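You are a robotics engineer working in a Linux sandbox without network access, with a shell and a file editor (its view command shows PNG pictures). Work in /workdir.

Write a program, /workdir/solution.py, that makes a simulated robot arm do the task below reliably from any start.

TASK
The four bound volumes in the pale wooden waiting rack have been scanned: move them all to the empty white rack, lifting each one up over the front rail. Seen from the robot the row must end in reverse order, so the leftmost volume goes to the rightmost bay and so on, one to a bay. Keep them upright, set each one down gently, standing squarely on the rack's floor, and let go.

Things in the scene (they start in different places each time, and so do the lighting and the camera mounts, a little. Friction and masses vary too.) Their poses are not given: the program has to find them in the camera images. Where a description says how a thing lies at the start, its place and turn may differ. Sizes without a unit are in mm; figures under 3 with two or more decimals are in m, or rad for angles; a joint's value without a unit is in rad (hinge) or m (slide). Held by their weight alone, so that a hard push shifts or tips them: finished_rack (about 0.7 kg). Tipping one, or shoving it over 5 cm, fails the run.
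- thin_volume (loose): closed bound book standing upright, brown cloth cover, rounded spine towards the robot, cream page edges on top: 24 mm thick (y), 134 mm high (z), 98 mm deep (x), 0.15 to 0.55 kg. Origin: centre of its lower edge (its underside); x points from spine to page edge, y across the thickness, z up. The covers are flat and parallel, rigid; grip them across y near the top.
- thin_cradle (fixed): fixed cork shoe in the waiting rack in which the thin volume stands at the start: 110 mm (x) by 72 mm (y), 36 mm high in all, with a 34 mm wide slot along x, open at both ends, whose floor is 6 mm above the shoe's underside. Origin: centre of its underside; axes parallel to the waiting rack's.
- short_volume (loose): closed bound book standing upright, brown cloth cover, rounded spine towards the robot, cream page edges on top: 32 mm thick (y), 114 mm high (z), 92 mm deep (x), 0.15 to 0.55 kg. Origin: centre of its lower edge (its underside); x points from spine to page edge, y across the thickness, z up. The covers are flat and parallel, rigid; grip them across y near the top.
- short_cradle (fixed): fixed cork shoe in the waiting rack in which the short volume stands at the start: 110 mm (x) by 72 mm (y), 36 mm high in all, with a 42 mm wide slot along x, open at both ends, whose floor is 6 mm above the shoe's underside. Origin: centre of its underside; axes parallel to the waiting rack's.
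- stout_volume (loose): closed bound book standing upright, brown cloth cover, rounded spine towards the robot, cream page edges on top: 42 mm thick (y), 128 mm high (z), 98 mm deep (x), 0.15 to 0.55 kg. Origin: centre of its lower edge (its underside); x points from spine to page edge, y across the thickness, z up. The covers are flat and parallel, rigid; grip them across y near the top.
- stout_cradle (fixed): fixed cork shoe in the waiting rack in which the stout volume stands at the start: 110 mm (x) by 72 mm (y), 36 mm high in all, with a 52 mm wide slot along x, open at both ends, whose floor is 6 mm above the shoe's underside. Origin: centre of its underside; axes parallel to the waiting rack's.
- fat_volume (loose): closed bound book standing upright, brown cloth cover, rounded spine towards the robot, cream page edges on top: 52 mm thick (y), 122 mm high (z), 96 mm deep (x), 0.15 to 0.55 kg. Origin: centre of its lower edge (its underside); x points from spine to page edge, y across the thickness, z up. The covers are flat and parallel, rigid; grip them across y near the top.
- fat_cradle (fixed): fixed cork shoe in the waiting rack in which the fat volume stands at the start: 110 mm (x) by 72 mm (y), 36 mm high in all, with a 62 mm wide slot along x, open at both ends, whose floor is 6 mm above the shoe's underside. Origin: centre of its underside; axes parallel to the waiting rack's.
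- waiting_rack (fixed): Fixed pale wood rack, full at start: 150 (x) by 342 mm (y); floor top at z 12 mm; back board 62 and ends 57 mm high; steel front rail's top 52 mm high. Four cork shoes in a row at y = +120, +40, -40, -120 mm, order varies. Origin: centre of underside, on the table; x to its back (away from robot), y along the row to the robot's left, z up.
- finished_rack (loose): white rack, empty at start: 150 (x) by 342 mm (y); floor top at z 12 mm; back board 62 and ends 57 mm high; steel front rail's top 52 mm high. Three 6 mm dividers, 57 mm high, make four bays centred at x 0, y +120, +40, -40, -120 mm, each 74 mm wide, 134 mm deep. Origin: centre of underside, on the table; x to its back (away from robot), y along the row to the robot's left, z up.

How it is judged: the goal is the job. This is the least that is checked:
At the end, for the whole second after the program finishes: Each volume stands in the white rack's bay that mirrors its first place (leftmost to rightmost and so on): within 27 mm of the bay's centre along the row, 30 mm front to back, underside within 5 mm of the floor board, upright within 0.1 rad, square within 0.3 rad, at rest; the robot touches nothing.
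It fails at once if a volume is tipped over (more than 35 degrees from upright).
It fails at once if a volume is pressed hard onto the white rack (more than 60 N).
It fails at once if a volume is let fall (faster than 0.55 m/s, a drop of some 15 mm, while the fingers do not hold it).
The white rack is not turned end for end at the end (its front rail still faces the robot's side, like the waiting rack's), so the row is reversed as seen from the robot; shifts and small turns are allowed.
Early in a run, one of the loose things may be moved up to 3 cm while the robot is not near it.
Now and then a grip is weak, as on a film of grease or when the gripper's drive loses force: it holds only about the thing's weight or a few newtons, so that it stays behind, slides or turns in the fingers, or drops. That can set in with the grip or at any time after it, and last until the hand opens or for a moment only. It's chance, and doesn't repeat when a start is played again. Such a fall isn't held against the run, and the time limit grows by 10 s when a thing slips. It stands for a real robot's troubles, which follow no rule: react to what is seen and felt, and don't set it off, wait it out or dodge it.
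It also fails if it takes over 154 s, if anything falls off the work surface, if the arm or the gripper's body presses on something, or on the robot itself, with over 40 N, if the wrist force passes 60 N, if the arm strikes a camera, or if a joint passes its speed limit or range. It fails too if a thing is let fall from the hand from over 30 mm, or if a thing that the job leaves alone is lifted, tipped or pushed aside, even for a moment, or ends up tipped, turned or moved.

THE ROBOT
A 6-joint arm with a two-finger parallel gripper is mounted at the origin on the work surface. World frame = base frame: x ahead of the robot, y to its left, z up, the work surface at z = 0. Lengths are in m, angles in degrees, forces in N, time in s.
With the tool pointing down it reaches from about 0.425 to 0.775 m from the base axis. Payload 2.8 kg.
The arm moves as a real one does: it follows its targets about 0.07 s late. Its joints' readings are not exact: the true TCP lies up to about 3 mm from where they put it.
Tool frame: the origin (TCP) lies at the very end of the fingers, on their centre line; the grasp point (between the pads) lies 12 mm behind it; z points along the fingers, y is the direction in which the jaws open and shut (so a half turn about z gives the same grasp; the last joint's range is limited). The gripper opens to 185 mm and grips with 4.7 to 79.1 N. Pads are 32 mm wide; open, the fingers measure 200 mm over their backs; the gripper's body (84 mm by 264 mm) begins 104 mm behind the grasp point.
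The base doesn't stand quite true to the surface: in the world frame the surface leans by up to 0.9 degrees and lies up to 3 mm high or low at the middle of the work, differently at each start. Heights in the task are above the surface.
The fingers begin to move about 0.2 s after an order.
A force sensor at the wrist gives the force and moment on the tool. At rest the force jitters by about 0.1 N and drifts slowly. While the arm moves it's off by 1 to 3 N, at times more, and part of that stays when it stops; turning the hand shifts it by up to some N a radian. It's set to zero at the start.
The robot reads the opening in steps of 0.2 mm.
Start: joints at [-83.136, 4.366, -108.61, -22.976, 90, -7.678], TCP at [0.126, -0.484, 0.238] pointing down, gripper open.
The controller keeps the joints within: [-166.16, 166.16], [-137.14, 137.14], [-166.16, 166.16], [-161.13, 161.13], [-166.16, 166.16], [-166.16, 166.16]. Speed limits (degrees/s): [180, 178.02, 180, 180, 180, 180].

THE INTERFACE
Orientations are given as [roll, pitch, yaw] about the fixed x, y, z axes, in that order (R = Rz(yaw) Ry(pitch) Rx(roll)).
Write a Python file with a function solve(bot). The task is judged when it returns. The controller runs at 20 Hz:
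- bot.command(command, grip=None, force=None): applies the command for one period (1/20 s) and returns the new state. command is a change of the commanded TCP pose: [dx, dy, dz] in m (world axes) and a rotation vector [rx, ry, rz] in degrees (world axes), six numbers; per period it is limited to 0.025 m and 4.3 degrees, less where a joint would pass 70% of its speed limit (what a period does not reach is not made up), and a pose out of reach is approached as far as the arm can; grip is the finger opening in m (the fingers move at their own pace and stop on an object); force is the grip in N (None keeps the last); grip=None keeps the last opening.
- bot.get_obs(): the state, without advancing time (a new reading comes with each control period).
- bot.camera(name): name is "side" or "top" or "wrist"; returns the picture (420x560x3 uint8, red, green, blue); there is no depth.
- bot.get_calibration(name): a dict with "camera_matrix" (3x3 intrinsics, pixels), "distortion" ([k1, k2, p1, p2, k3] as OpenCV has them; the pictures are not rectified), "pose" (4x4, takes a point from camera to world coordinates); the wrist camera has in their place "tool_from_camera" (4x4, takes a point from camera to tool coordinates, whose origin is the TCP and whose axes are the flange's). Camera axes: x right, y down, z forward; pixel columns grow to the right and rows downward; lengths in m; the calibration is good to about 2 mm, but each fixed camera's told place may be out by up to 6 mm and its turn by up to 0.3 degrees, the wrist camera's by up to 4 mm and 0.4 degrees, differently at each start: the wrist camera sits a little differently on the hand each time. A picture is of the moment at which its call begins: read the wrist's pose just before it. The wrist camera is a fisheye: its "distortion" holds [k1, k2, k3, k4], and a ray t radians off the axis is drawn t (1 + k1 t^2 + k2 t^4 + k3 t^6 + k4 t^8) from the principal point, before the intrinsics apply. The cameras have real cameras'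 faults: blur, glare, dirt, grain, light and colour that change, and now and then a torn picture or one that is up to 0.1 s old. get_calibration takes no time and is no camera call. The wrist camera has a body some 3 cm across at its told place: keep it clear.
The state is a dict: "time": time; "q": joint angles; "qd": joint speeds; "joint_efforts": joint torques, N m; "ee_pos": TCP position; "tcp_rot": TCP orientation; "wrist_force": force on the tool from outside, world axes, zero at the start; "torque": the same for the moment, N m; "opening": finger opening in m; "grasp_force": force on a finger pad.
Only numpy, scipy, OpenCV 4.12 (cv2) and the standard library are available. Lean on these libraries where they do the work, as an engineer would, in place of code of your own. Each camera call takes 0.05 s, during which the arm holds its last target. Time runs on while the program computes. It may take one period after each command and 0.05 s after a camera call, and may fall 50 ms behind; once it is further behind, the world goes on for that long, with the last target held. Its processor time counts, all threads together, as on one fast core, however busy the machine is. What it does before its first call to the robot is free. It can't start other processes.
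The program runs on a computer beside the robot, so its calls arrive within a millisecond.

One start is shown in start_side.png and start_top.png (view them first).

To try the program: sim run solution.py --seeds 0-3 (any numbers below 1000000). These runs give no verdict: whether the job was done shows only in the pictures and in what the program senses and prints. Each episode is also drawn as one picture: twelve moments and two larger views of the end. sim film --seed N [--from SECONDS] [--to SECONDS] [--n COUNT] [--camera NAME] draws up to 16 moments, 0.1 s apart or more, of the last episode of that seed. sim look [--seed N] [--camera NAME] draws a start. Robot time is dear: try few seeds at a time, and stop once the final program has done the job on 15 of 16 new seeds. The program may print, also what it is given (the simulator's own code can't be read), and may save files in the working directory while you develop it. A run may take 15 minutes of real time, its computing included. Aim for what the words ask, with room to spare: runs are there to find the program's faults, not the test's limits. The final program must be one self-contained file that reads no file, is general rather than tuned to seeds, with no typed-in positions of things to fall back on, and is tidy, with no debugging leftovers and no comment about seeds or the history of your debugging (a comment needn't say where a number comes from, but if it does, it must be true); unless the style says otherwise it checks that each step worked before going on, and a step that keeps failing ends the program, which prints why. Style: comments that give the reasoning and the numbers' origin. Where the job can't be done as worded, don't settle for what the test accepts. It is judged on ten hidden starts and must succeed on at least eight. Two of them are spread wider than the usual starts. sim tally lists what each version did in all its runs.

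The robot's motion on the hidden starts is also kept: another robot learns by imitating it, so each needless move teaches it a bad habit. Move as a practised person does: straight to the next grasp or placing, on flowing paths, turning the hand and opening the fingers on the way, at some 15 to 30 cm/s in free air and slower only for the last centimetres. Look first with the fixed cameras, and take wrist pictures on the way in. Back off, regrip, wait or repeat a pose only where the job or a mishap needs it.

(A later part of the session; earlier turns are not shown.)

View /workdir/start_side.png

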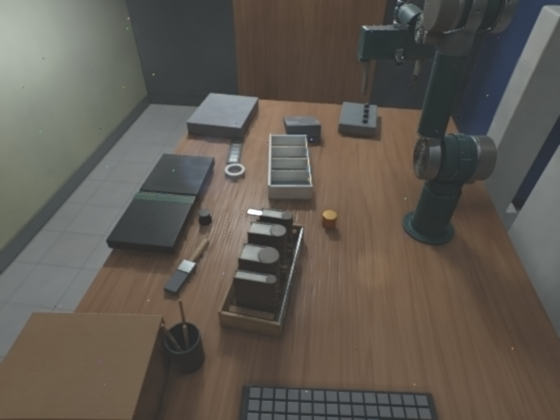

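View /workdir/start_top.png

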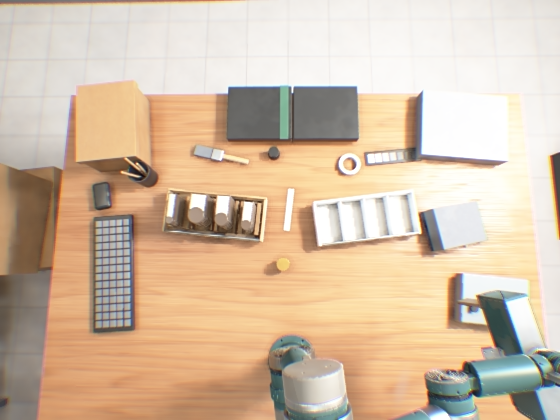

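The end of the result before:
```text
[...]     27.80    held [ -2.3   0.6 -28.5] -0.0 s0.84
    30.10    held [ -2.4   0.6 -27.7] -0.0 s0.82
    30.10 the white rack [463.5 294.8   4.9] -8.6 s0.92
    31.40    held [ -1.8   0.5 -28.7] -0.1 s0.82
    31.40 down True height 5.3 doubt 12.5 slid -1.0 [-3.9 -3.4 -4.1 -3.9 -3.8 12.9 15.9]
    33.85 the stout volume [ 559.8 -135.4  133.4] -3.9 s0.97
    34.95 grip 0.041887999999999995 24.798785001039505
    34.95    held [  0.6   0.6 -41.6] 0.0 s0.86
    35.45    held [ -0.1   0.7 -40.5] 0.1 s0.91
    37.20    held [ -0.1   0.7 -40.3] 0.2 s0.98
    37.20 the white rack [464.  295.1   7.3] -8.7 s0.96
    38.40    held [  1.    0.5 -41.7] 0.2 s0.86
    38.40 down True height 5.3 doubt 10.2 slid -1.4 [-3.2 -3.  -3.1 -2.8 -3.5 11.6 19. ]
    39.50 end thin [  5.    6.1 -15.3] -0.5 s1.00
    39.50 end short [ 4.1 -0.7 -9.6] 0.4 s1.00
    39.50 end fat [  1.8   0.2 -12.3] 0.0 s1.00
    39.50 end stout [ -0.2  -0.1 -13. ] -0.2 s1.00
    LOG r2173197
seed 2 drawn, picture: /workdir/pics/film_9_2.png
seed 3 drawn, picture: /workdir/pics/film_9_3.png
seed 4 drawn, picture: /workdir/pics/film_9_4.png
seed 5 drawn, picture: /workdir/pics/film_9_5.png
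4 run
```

```bash
cd /workdir; python3 viz.py r2172958; cp w0.png w1.png; python3 viz.py r2173197 1 28
```

View /workdir/w1.png

View /workdir/w0.png

View /workdir/m.png

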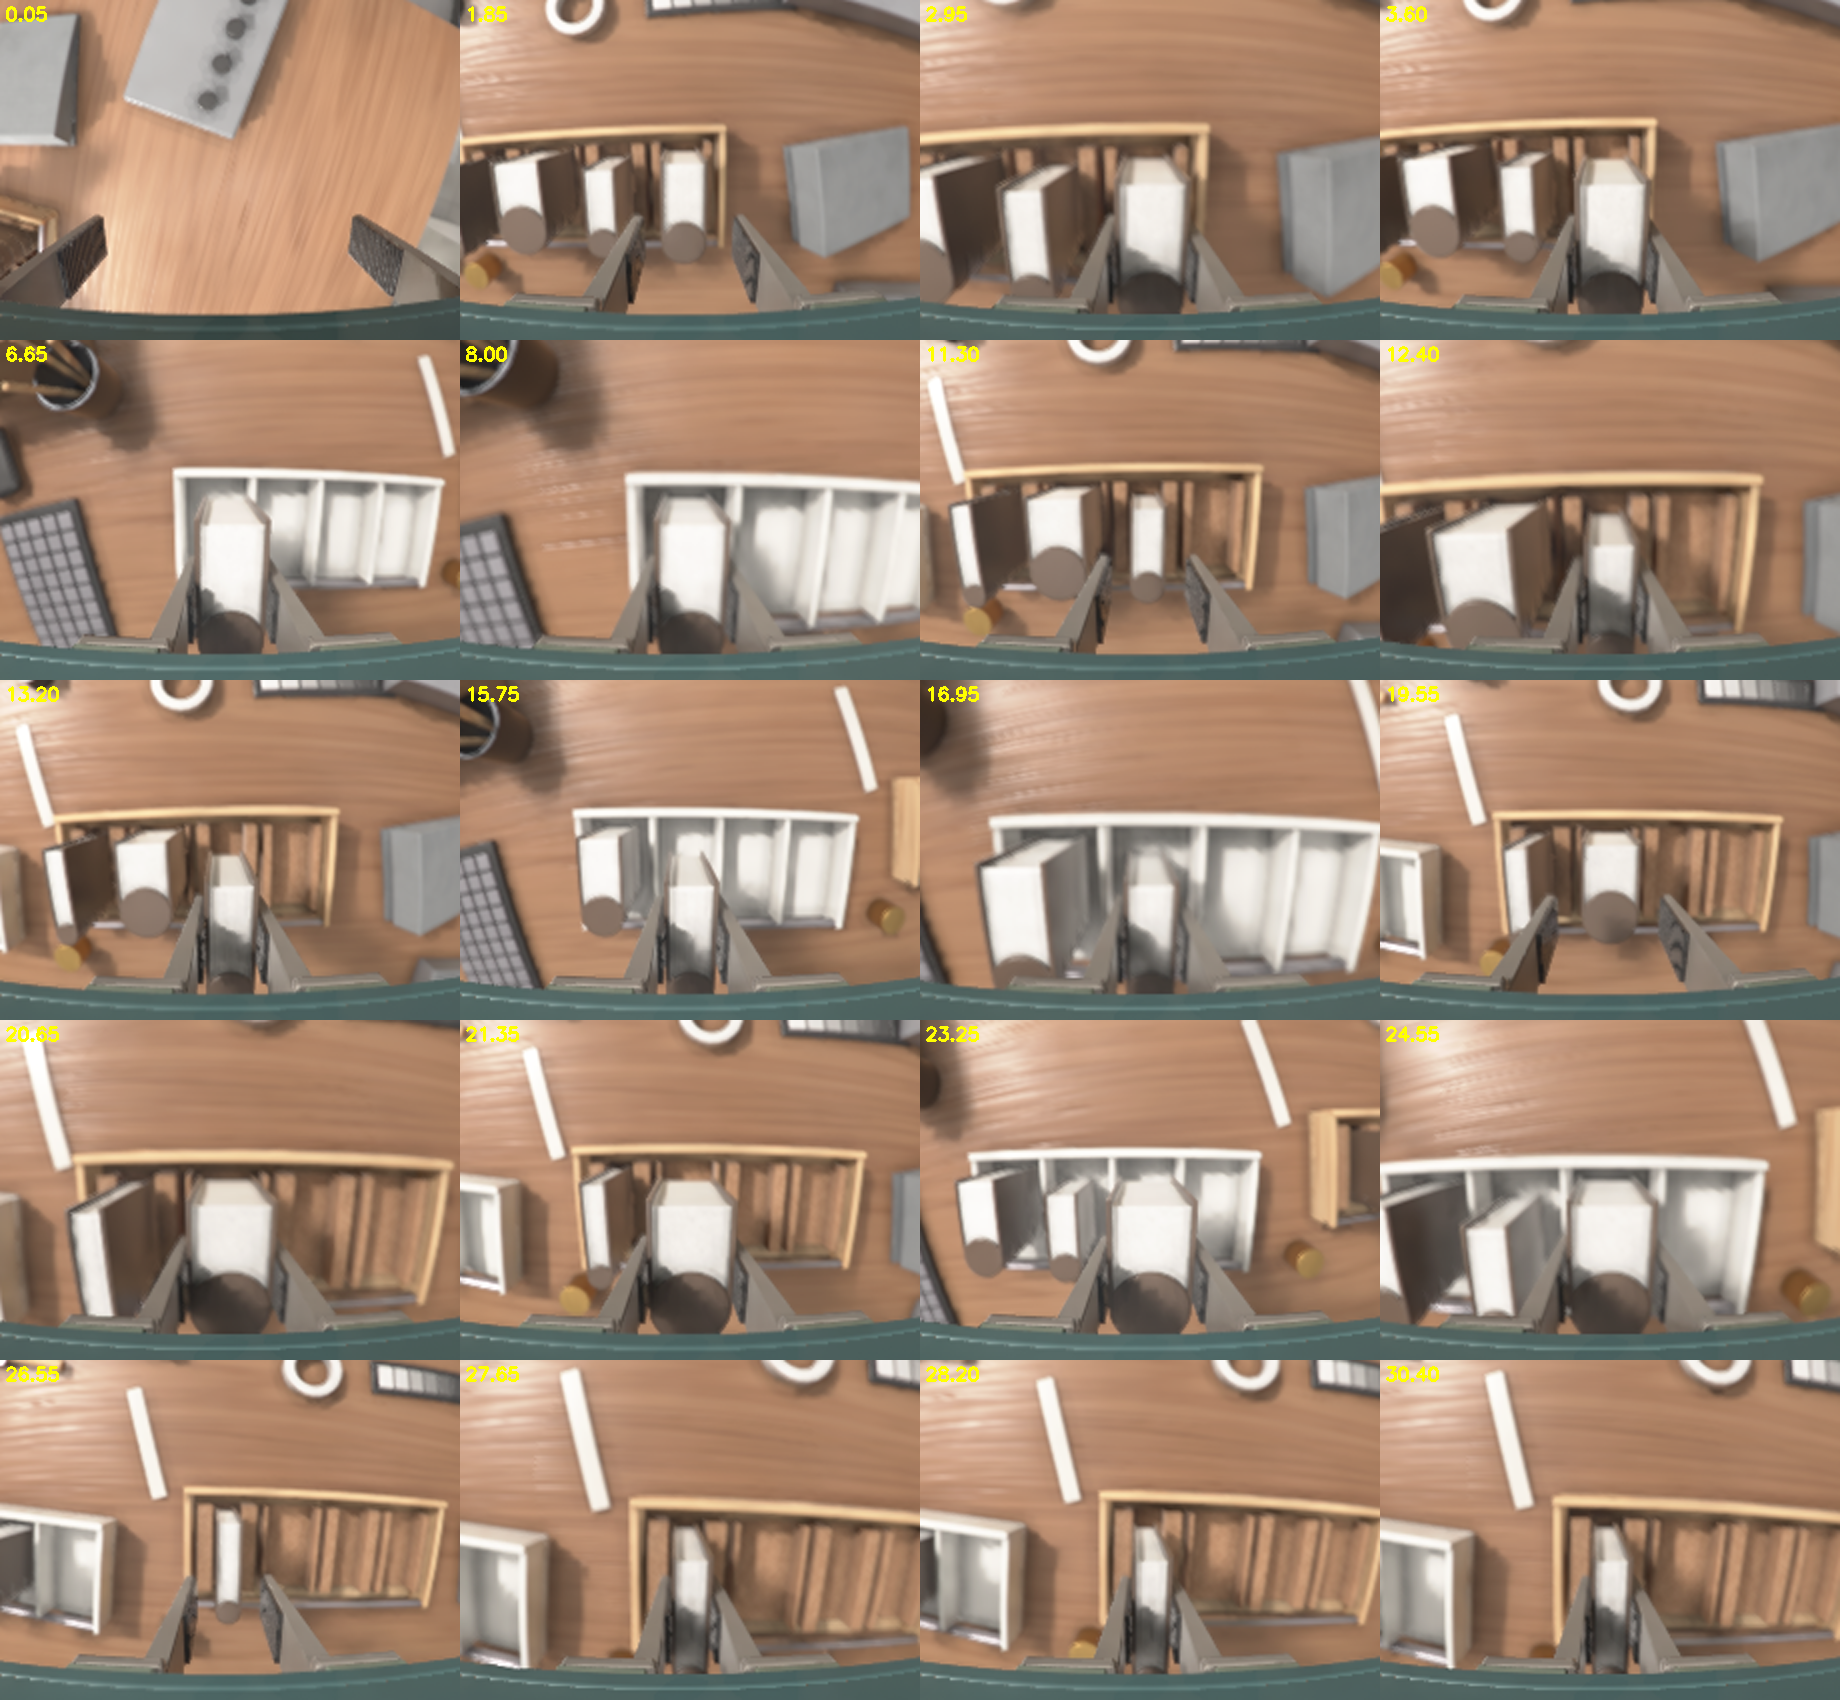

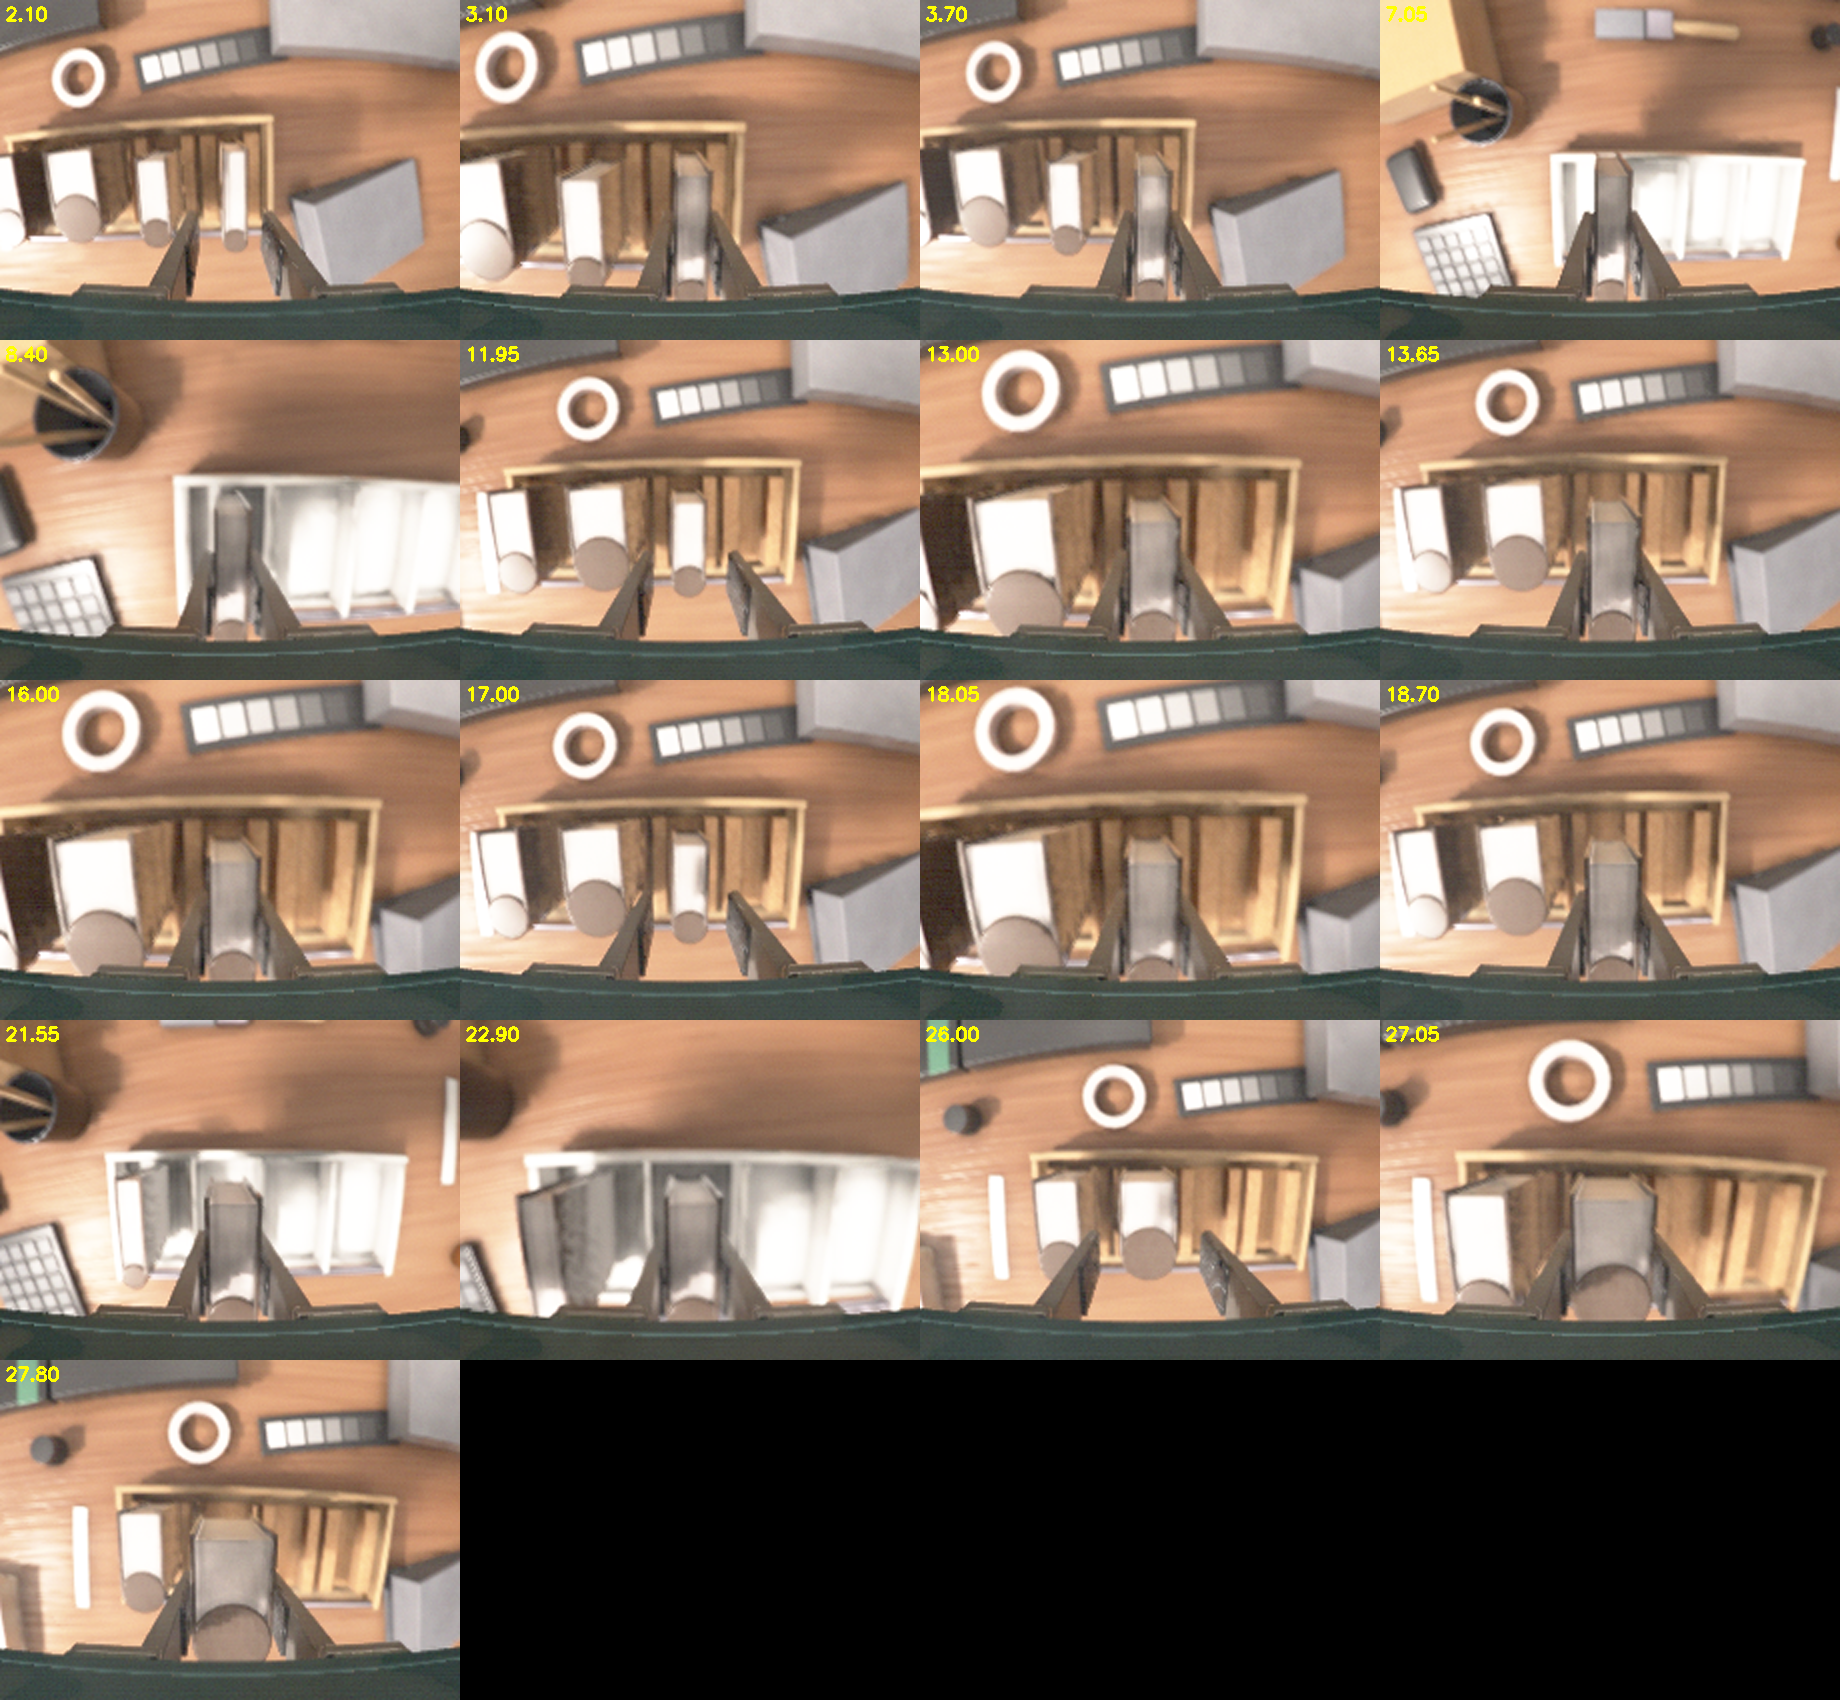

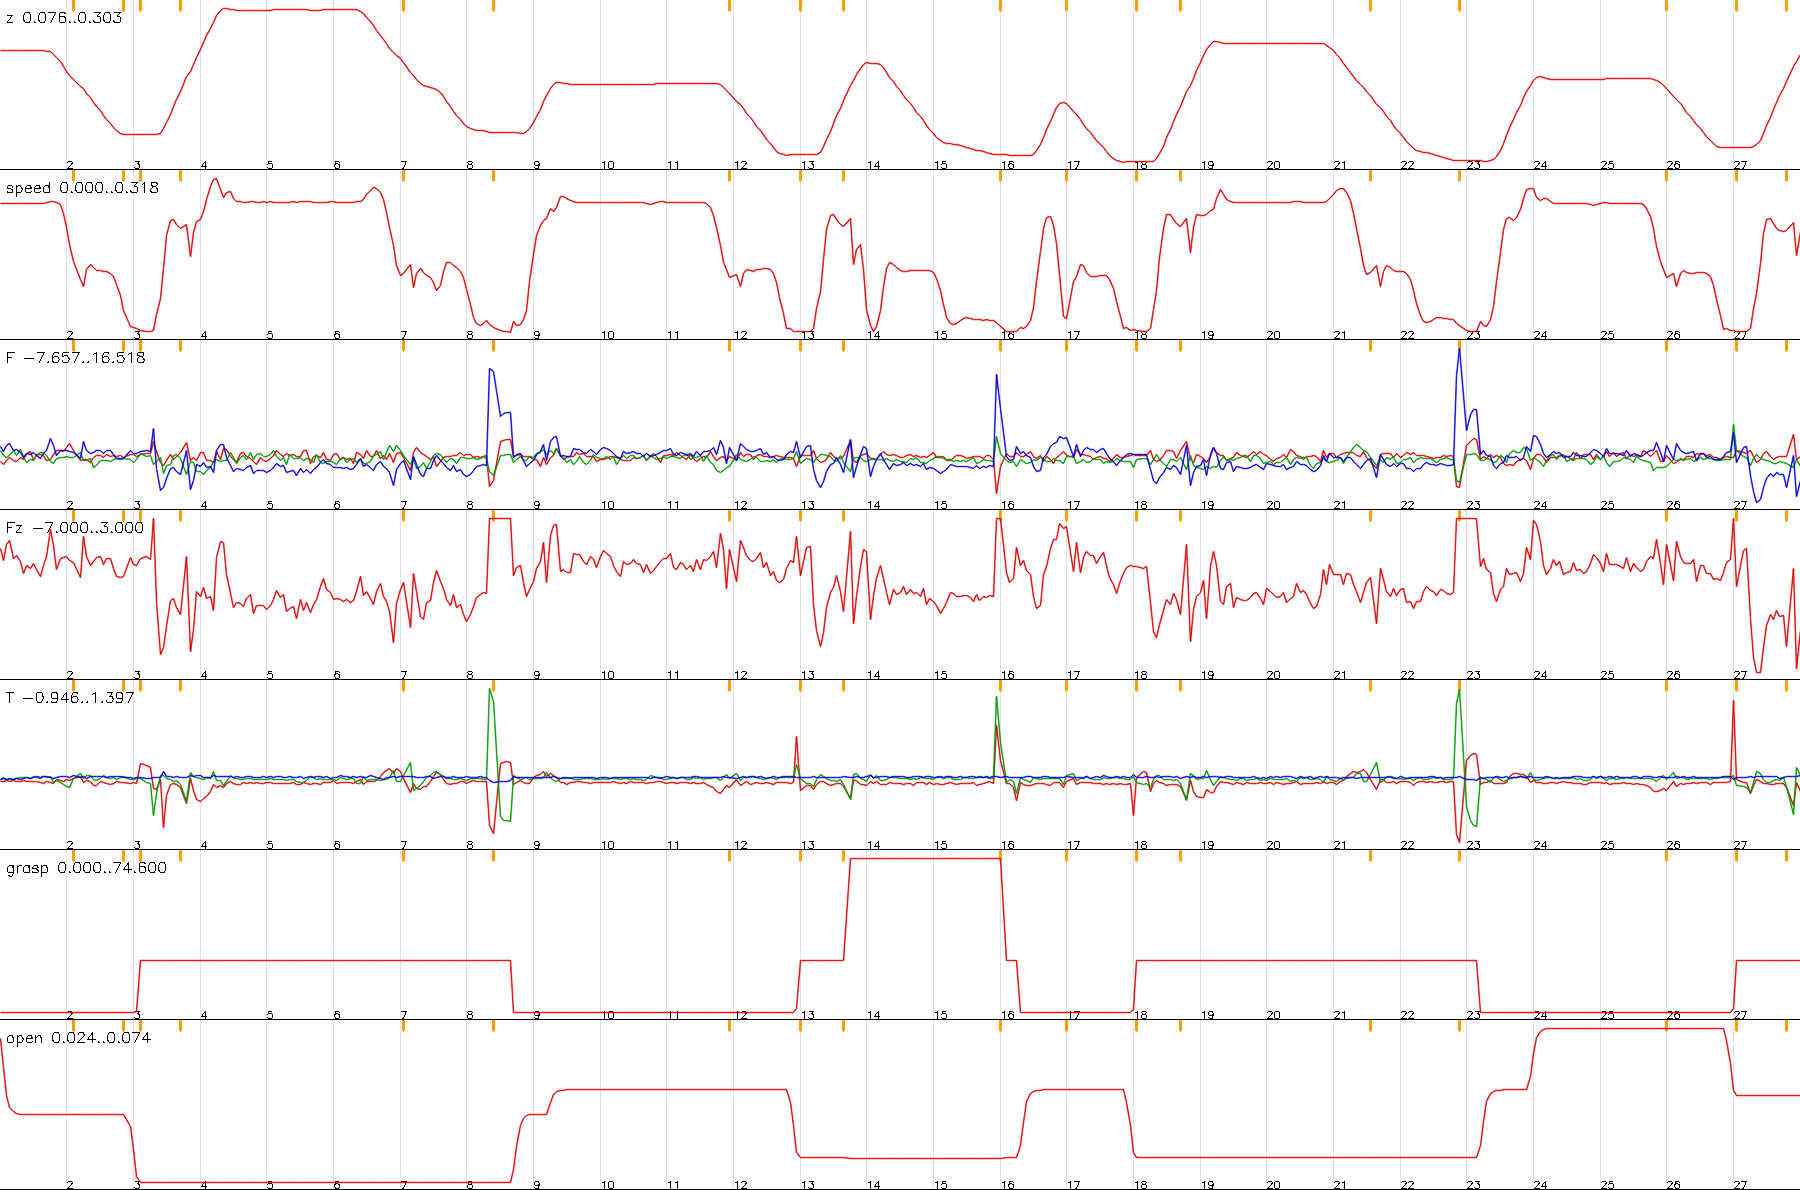

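```bash
cd /workdir; cat > p3.py <<'E'

def solve(bot):
    job=Job(bot); arm=job.arm
    for name in ('thin','fat'):
        v=[v for v in job.volumes if v.size.name==name][0]
        job.pick(v)
        arm.grip=v.size.thick+.001; arm.wait(lambda:False,.3); z0=arm.state['ee_pos'][2]
        for d in (.005,.007,.008,.012):
            arm.shift(UP*d,.05,3); arm.run(); arm.wait(lambda:False,.2); arm.look(); print('SLIDE',arm.state['time'],round((arm.state['ee_pos'][2]-z0)*1000,1))
        if name=='thin': job.release(v)
    arm.grip,arm.force=0,20; arm.wait(lambda:False,.4)
    arm.shift(-UP*.012,.015); arm.run(0,lambda:arm.lifts[-1]>48); print(np.round(arm.lifts[-22:],1))
E
cat vision.py task.py p3.py harness.py > dev.py; sim run dev.py --seeds 3 | grep -v top;  sim run dev.py --seeds 5| grep -v top
```

```text
seed 3: ran (13.5 s)
  peaks (forces smoothed over 0.04 s; joint_speed as a share of its limit): {'wrist_N': 48.29, 'joint_speed': 0.27}
  printed:
    0.05 fingers [ 0.4 -1.1 -4. ] -0.0 s0.80
    2.45 the thin volume [451.  -71.3 144.7] 1.7 s0.96
    3.60 grip 0.023936 24.922774136066437
    3.60    held [1.6 2.5 2.9] 0.0 s0.50
    SLIDE 4.35 2.8
    SLIDE 4.85 12.3
    SLIDE 5.4 19.9
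    SLIDE 6.0 32.3
    7.10 the fat volume [ 446.4 -154.4  131.3] 1.5 s1.00
    8.25 grip 0.051799 24.942592084407806
    8.25    held [ -3.2   0.5 -34.3] -0.0 s0.91
    SLIDE 9.0 4.2
    SLIDE 9.5 13.1
    SLIDE 10.05 20.8
    SLIDE 10.65 33.2
    [ 1.3  3.8 11.2 17.7 23.4 30.  29.6 32.3 33.4 34.7 38.9 41.2 39.5 42.9
     39.8 41.2 43.2 43.7 43.3 45.1 47.1 45.7]
    LOG r2174465
seed 3 drawn, picture: /workdir/pics/film_10_3.png
1 run
seed 5: ran (13.15 s)
  peaks (forces smoothed over 0.04 s; joint_speed as a share of its limit): {'wrist_N': 45.11, 'joint_speed': 0.17}
  printed:
    0.05 fingers [ 3.1 -0.1 -0.7] 0.0 s0.98
    2.10 the thin volume [ 535.3 -371.7  154.3] -4.3 s0.93
    3.10 grip 0.023936 24.846494793891907
    3.10    held [ -5.3   0.2 -16.2] 0.0 s0.89
    SLIDE 3.85 1.9
    SLIDE 4.35 12.7
    SLIDE 4.9 20.4
    SLIDE 5.5 32.8
    6.85 the fat volume [ 555.2 -214.7  135.4] -3.6 s0.95
    7.90 grip 0.051986 24.903687388286926
    7.90    held [ -0.3   0.2 -32.5] -0.1 s0.84
    SLIDE 8.65 2.0
    SLIDE 9.15 12.6
    SLIDE 9.7 20.3
    SLIDE 10.3 32.7
    [-0.3 -0.2 -0.4  4.9 13.3 16.4 15.9 18.  17.7 26.1 26.9 29.7 32.  34.3
     38.  39.7 40.6 42.  40.1 40.6 41.6 44. ]
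    LOG r2174938
seed 5 drawn, picture: /workdir/pics/film_11_5.png
1 run
```

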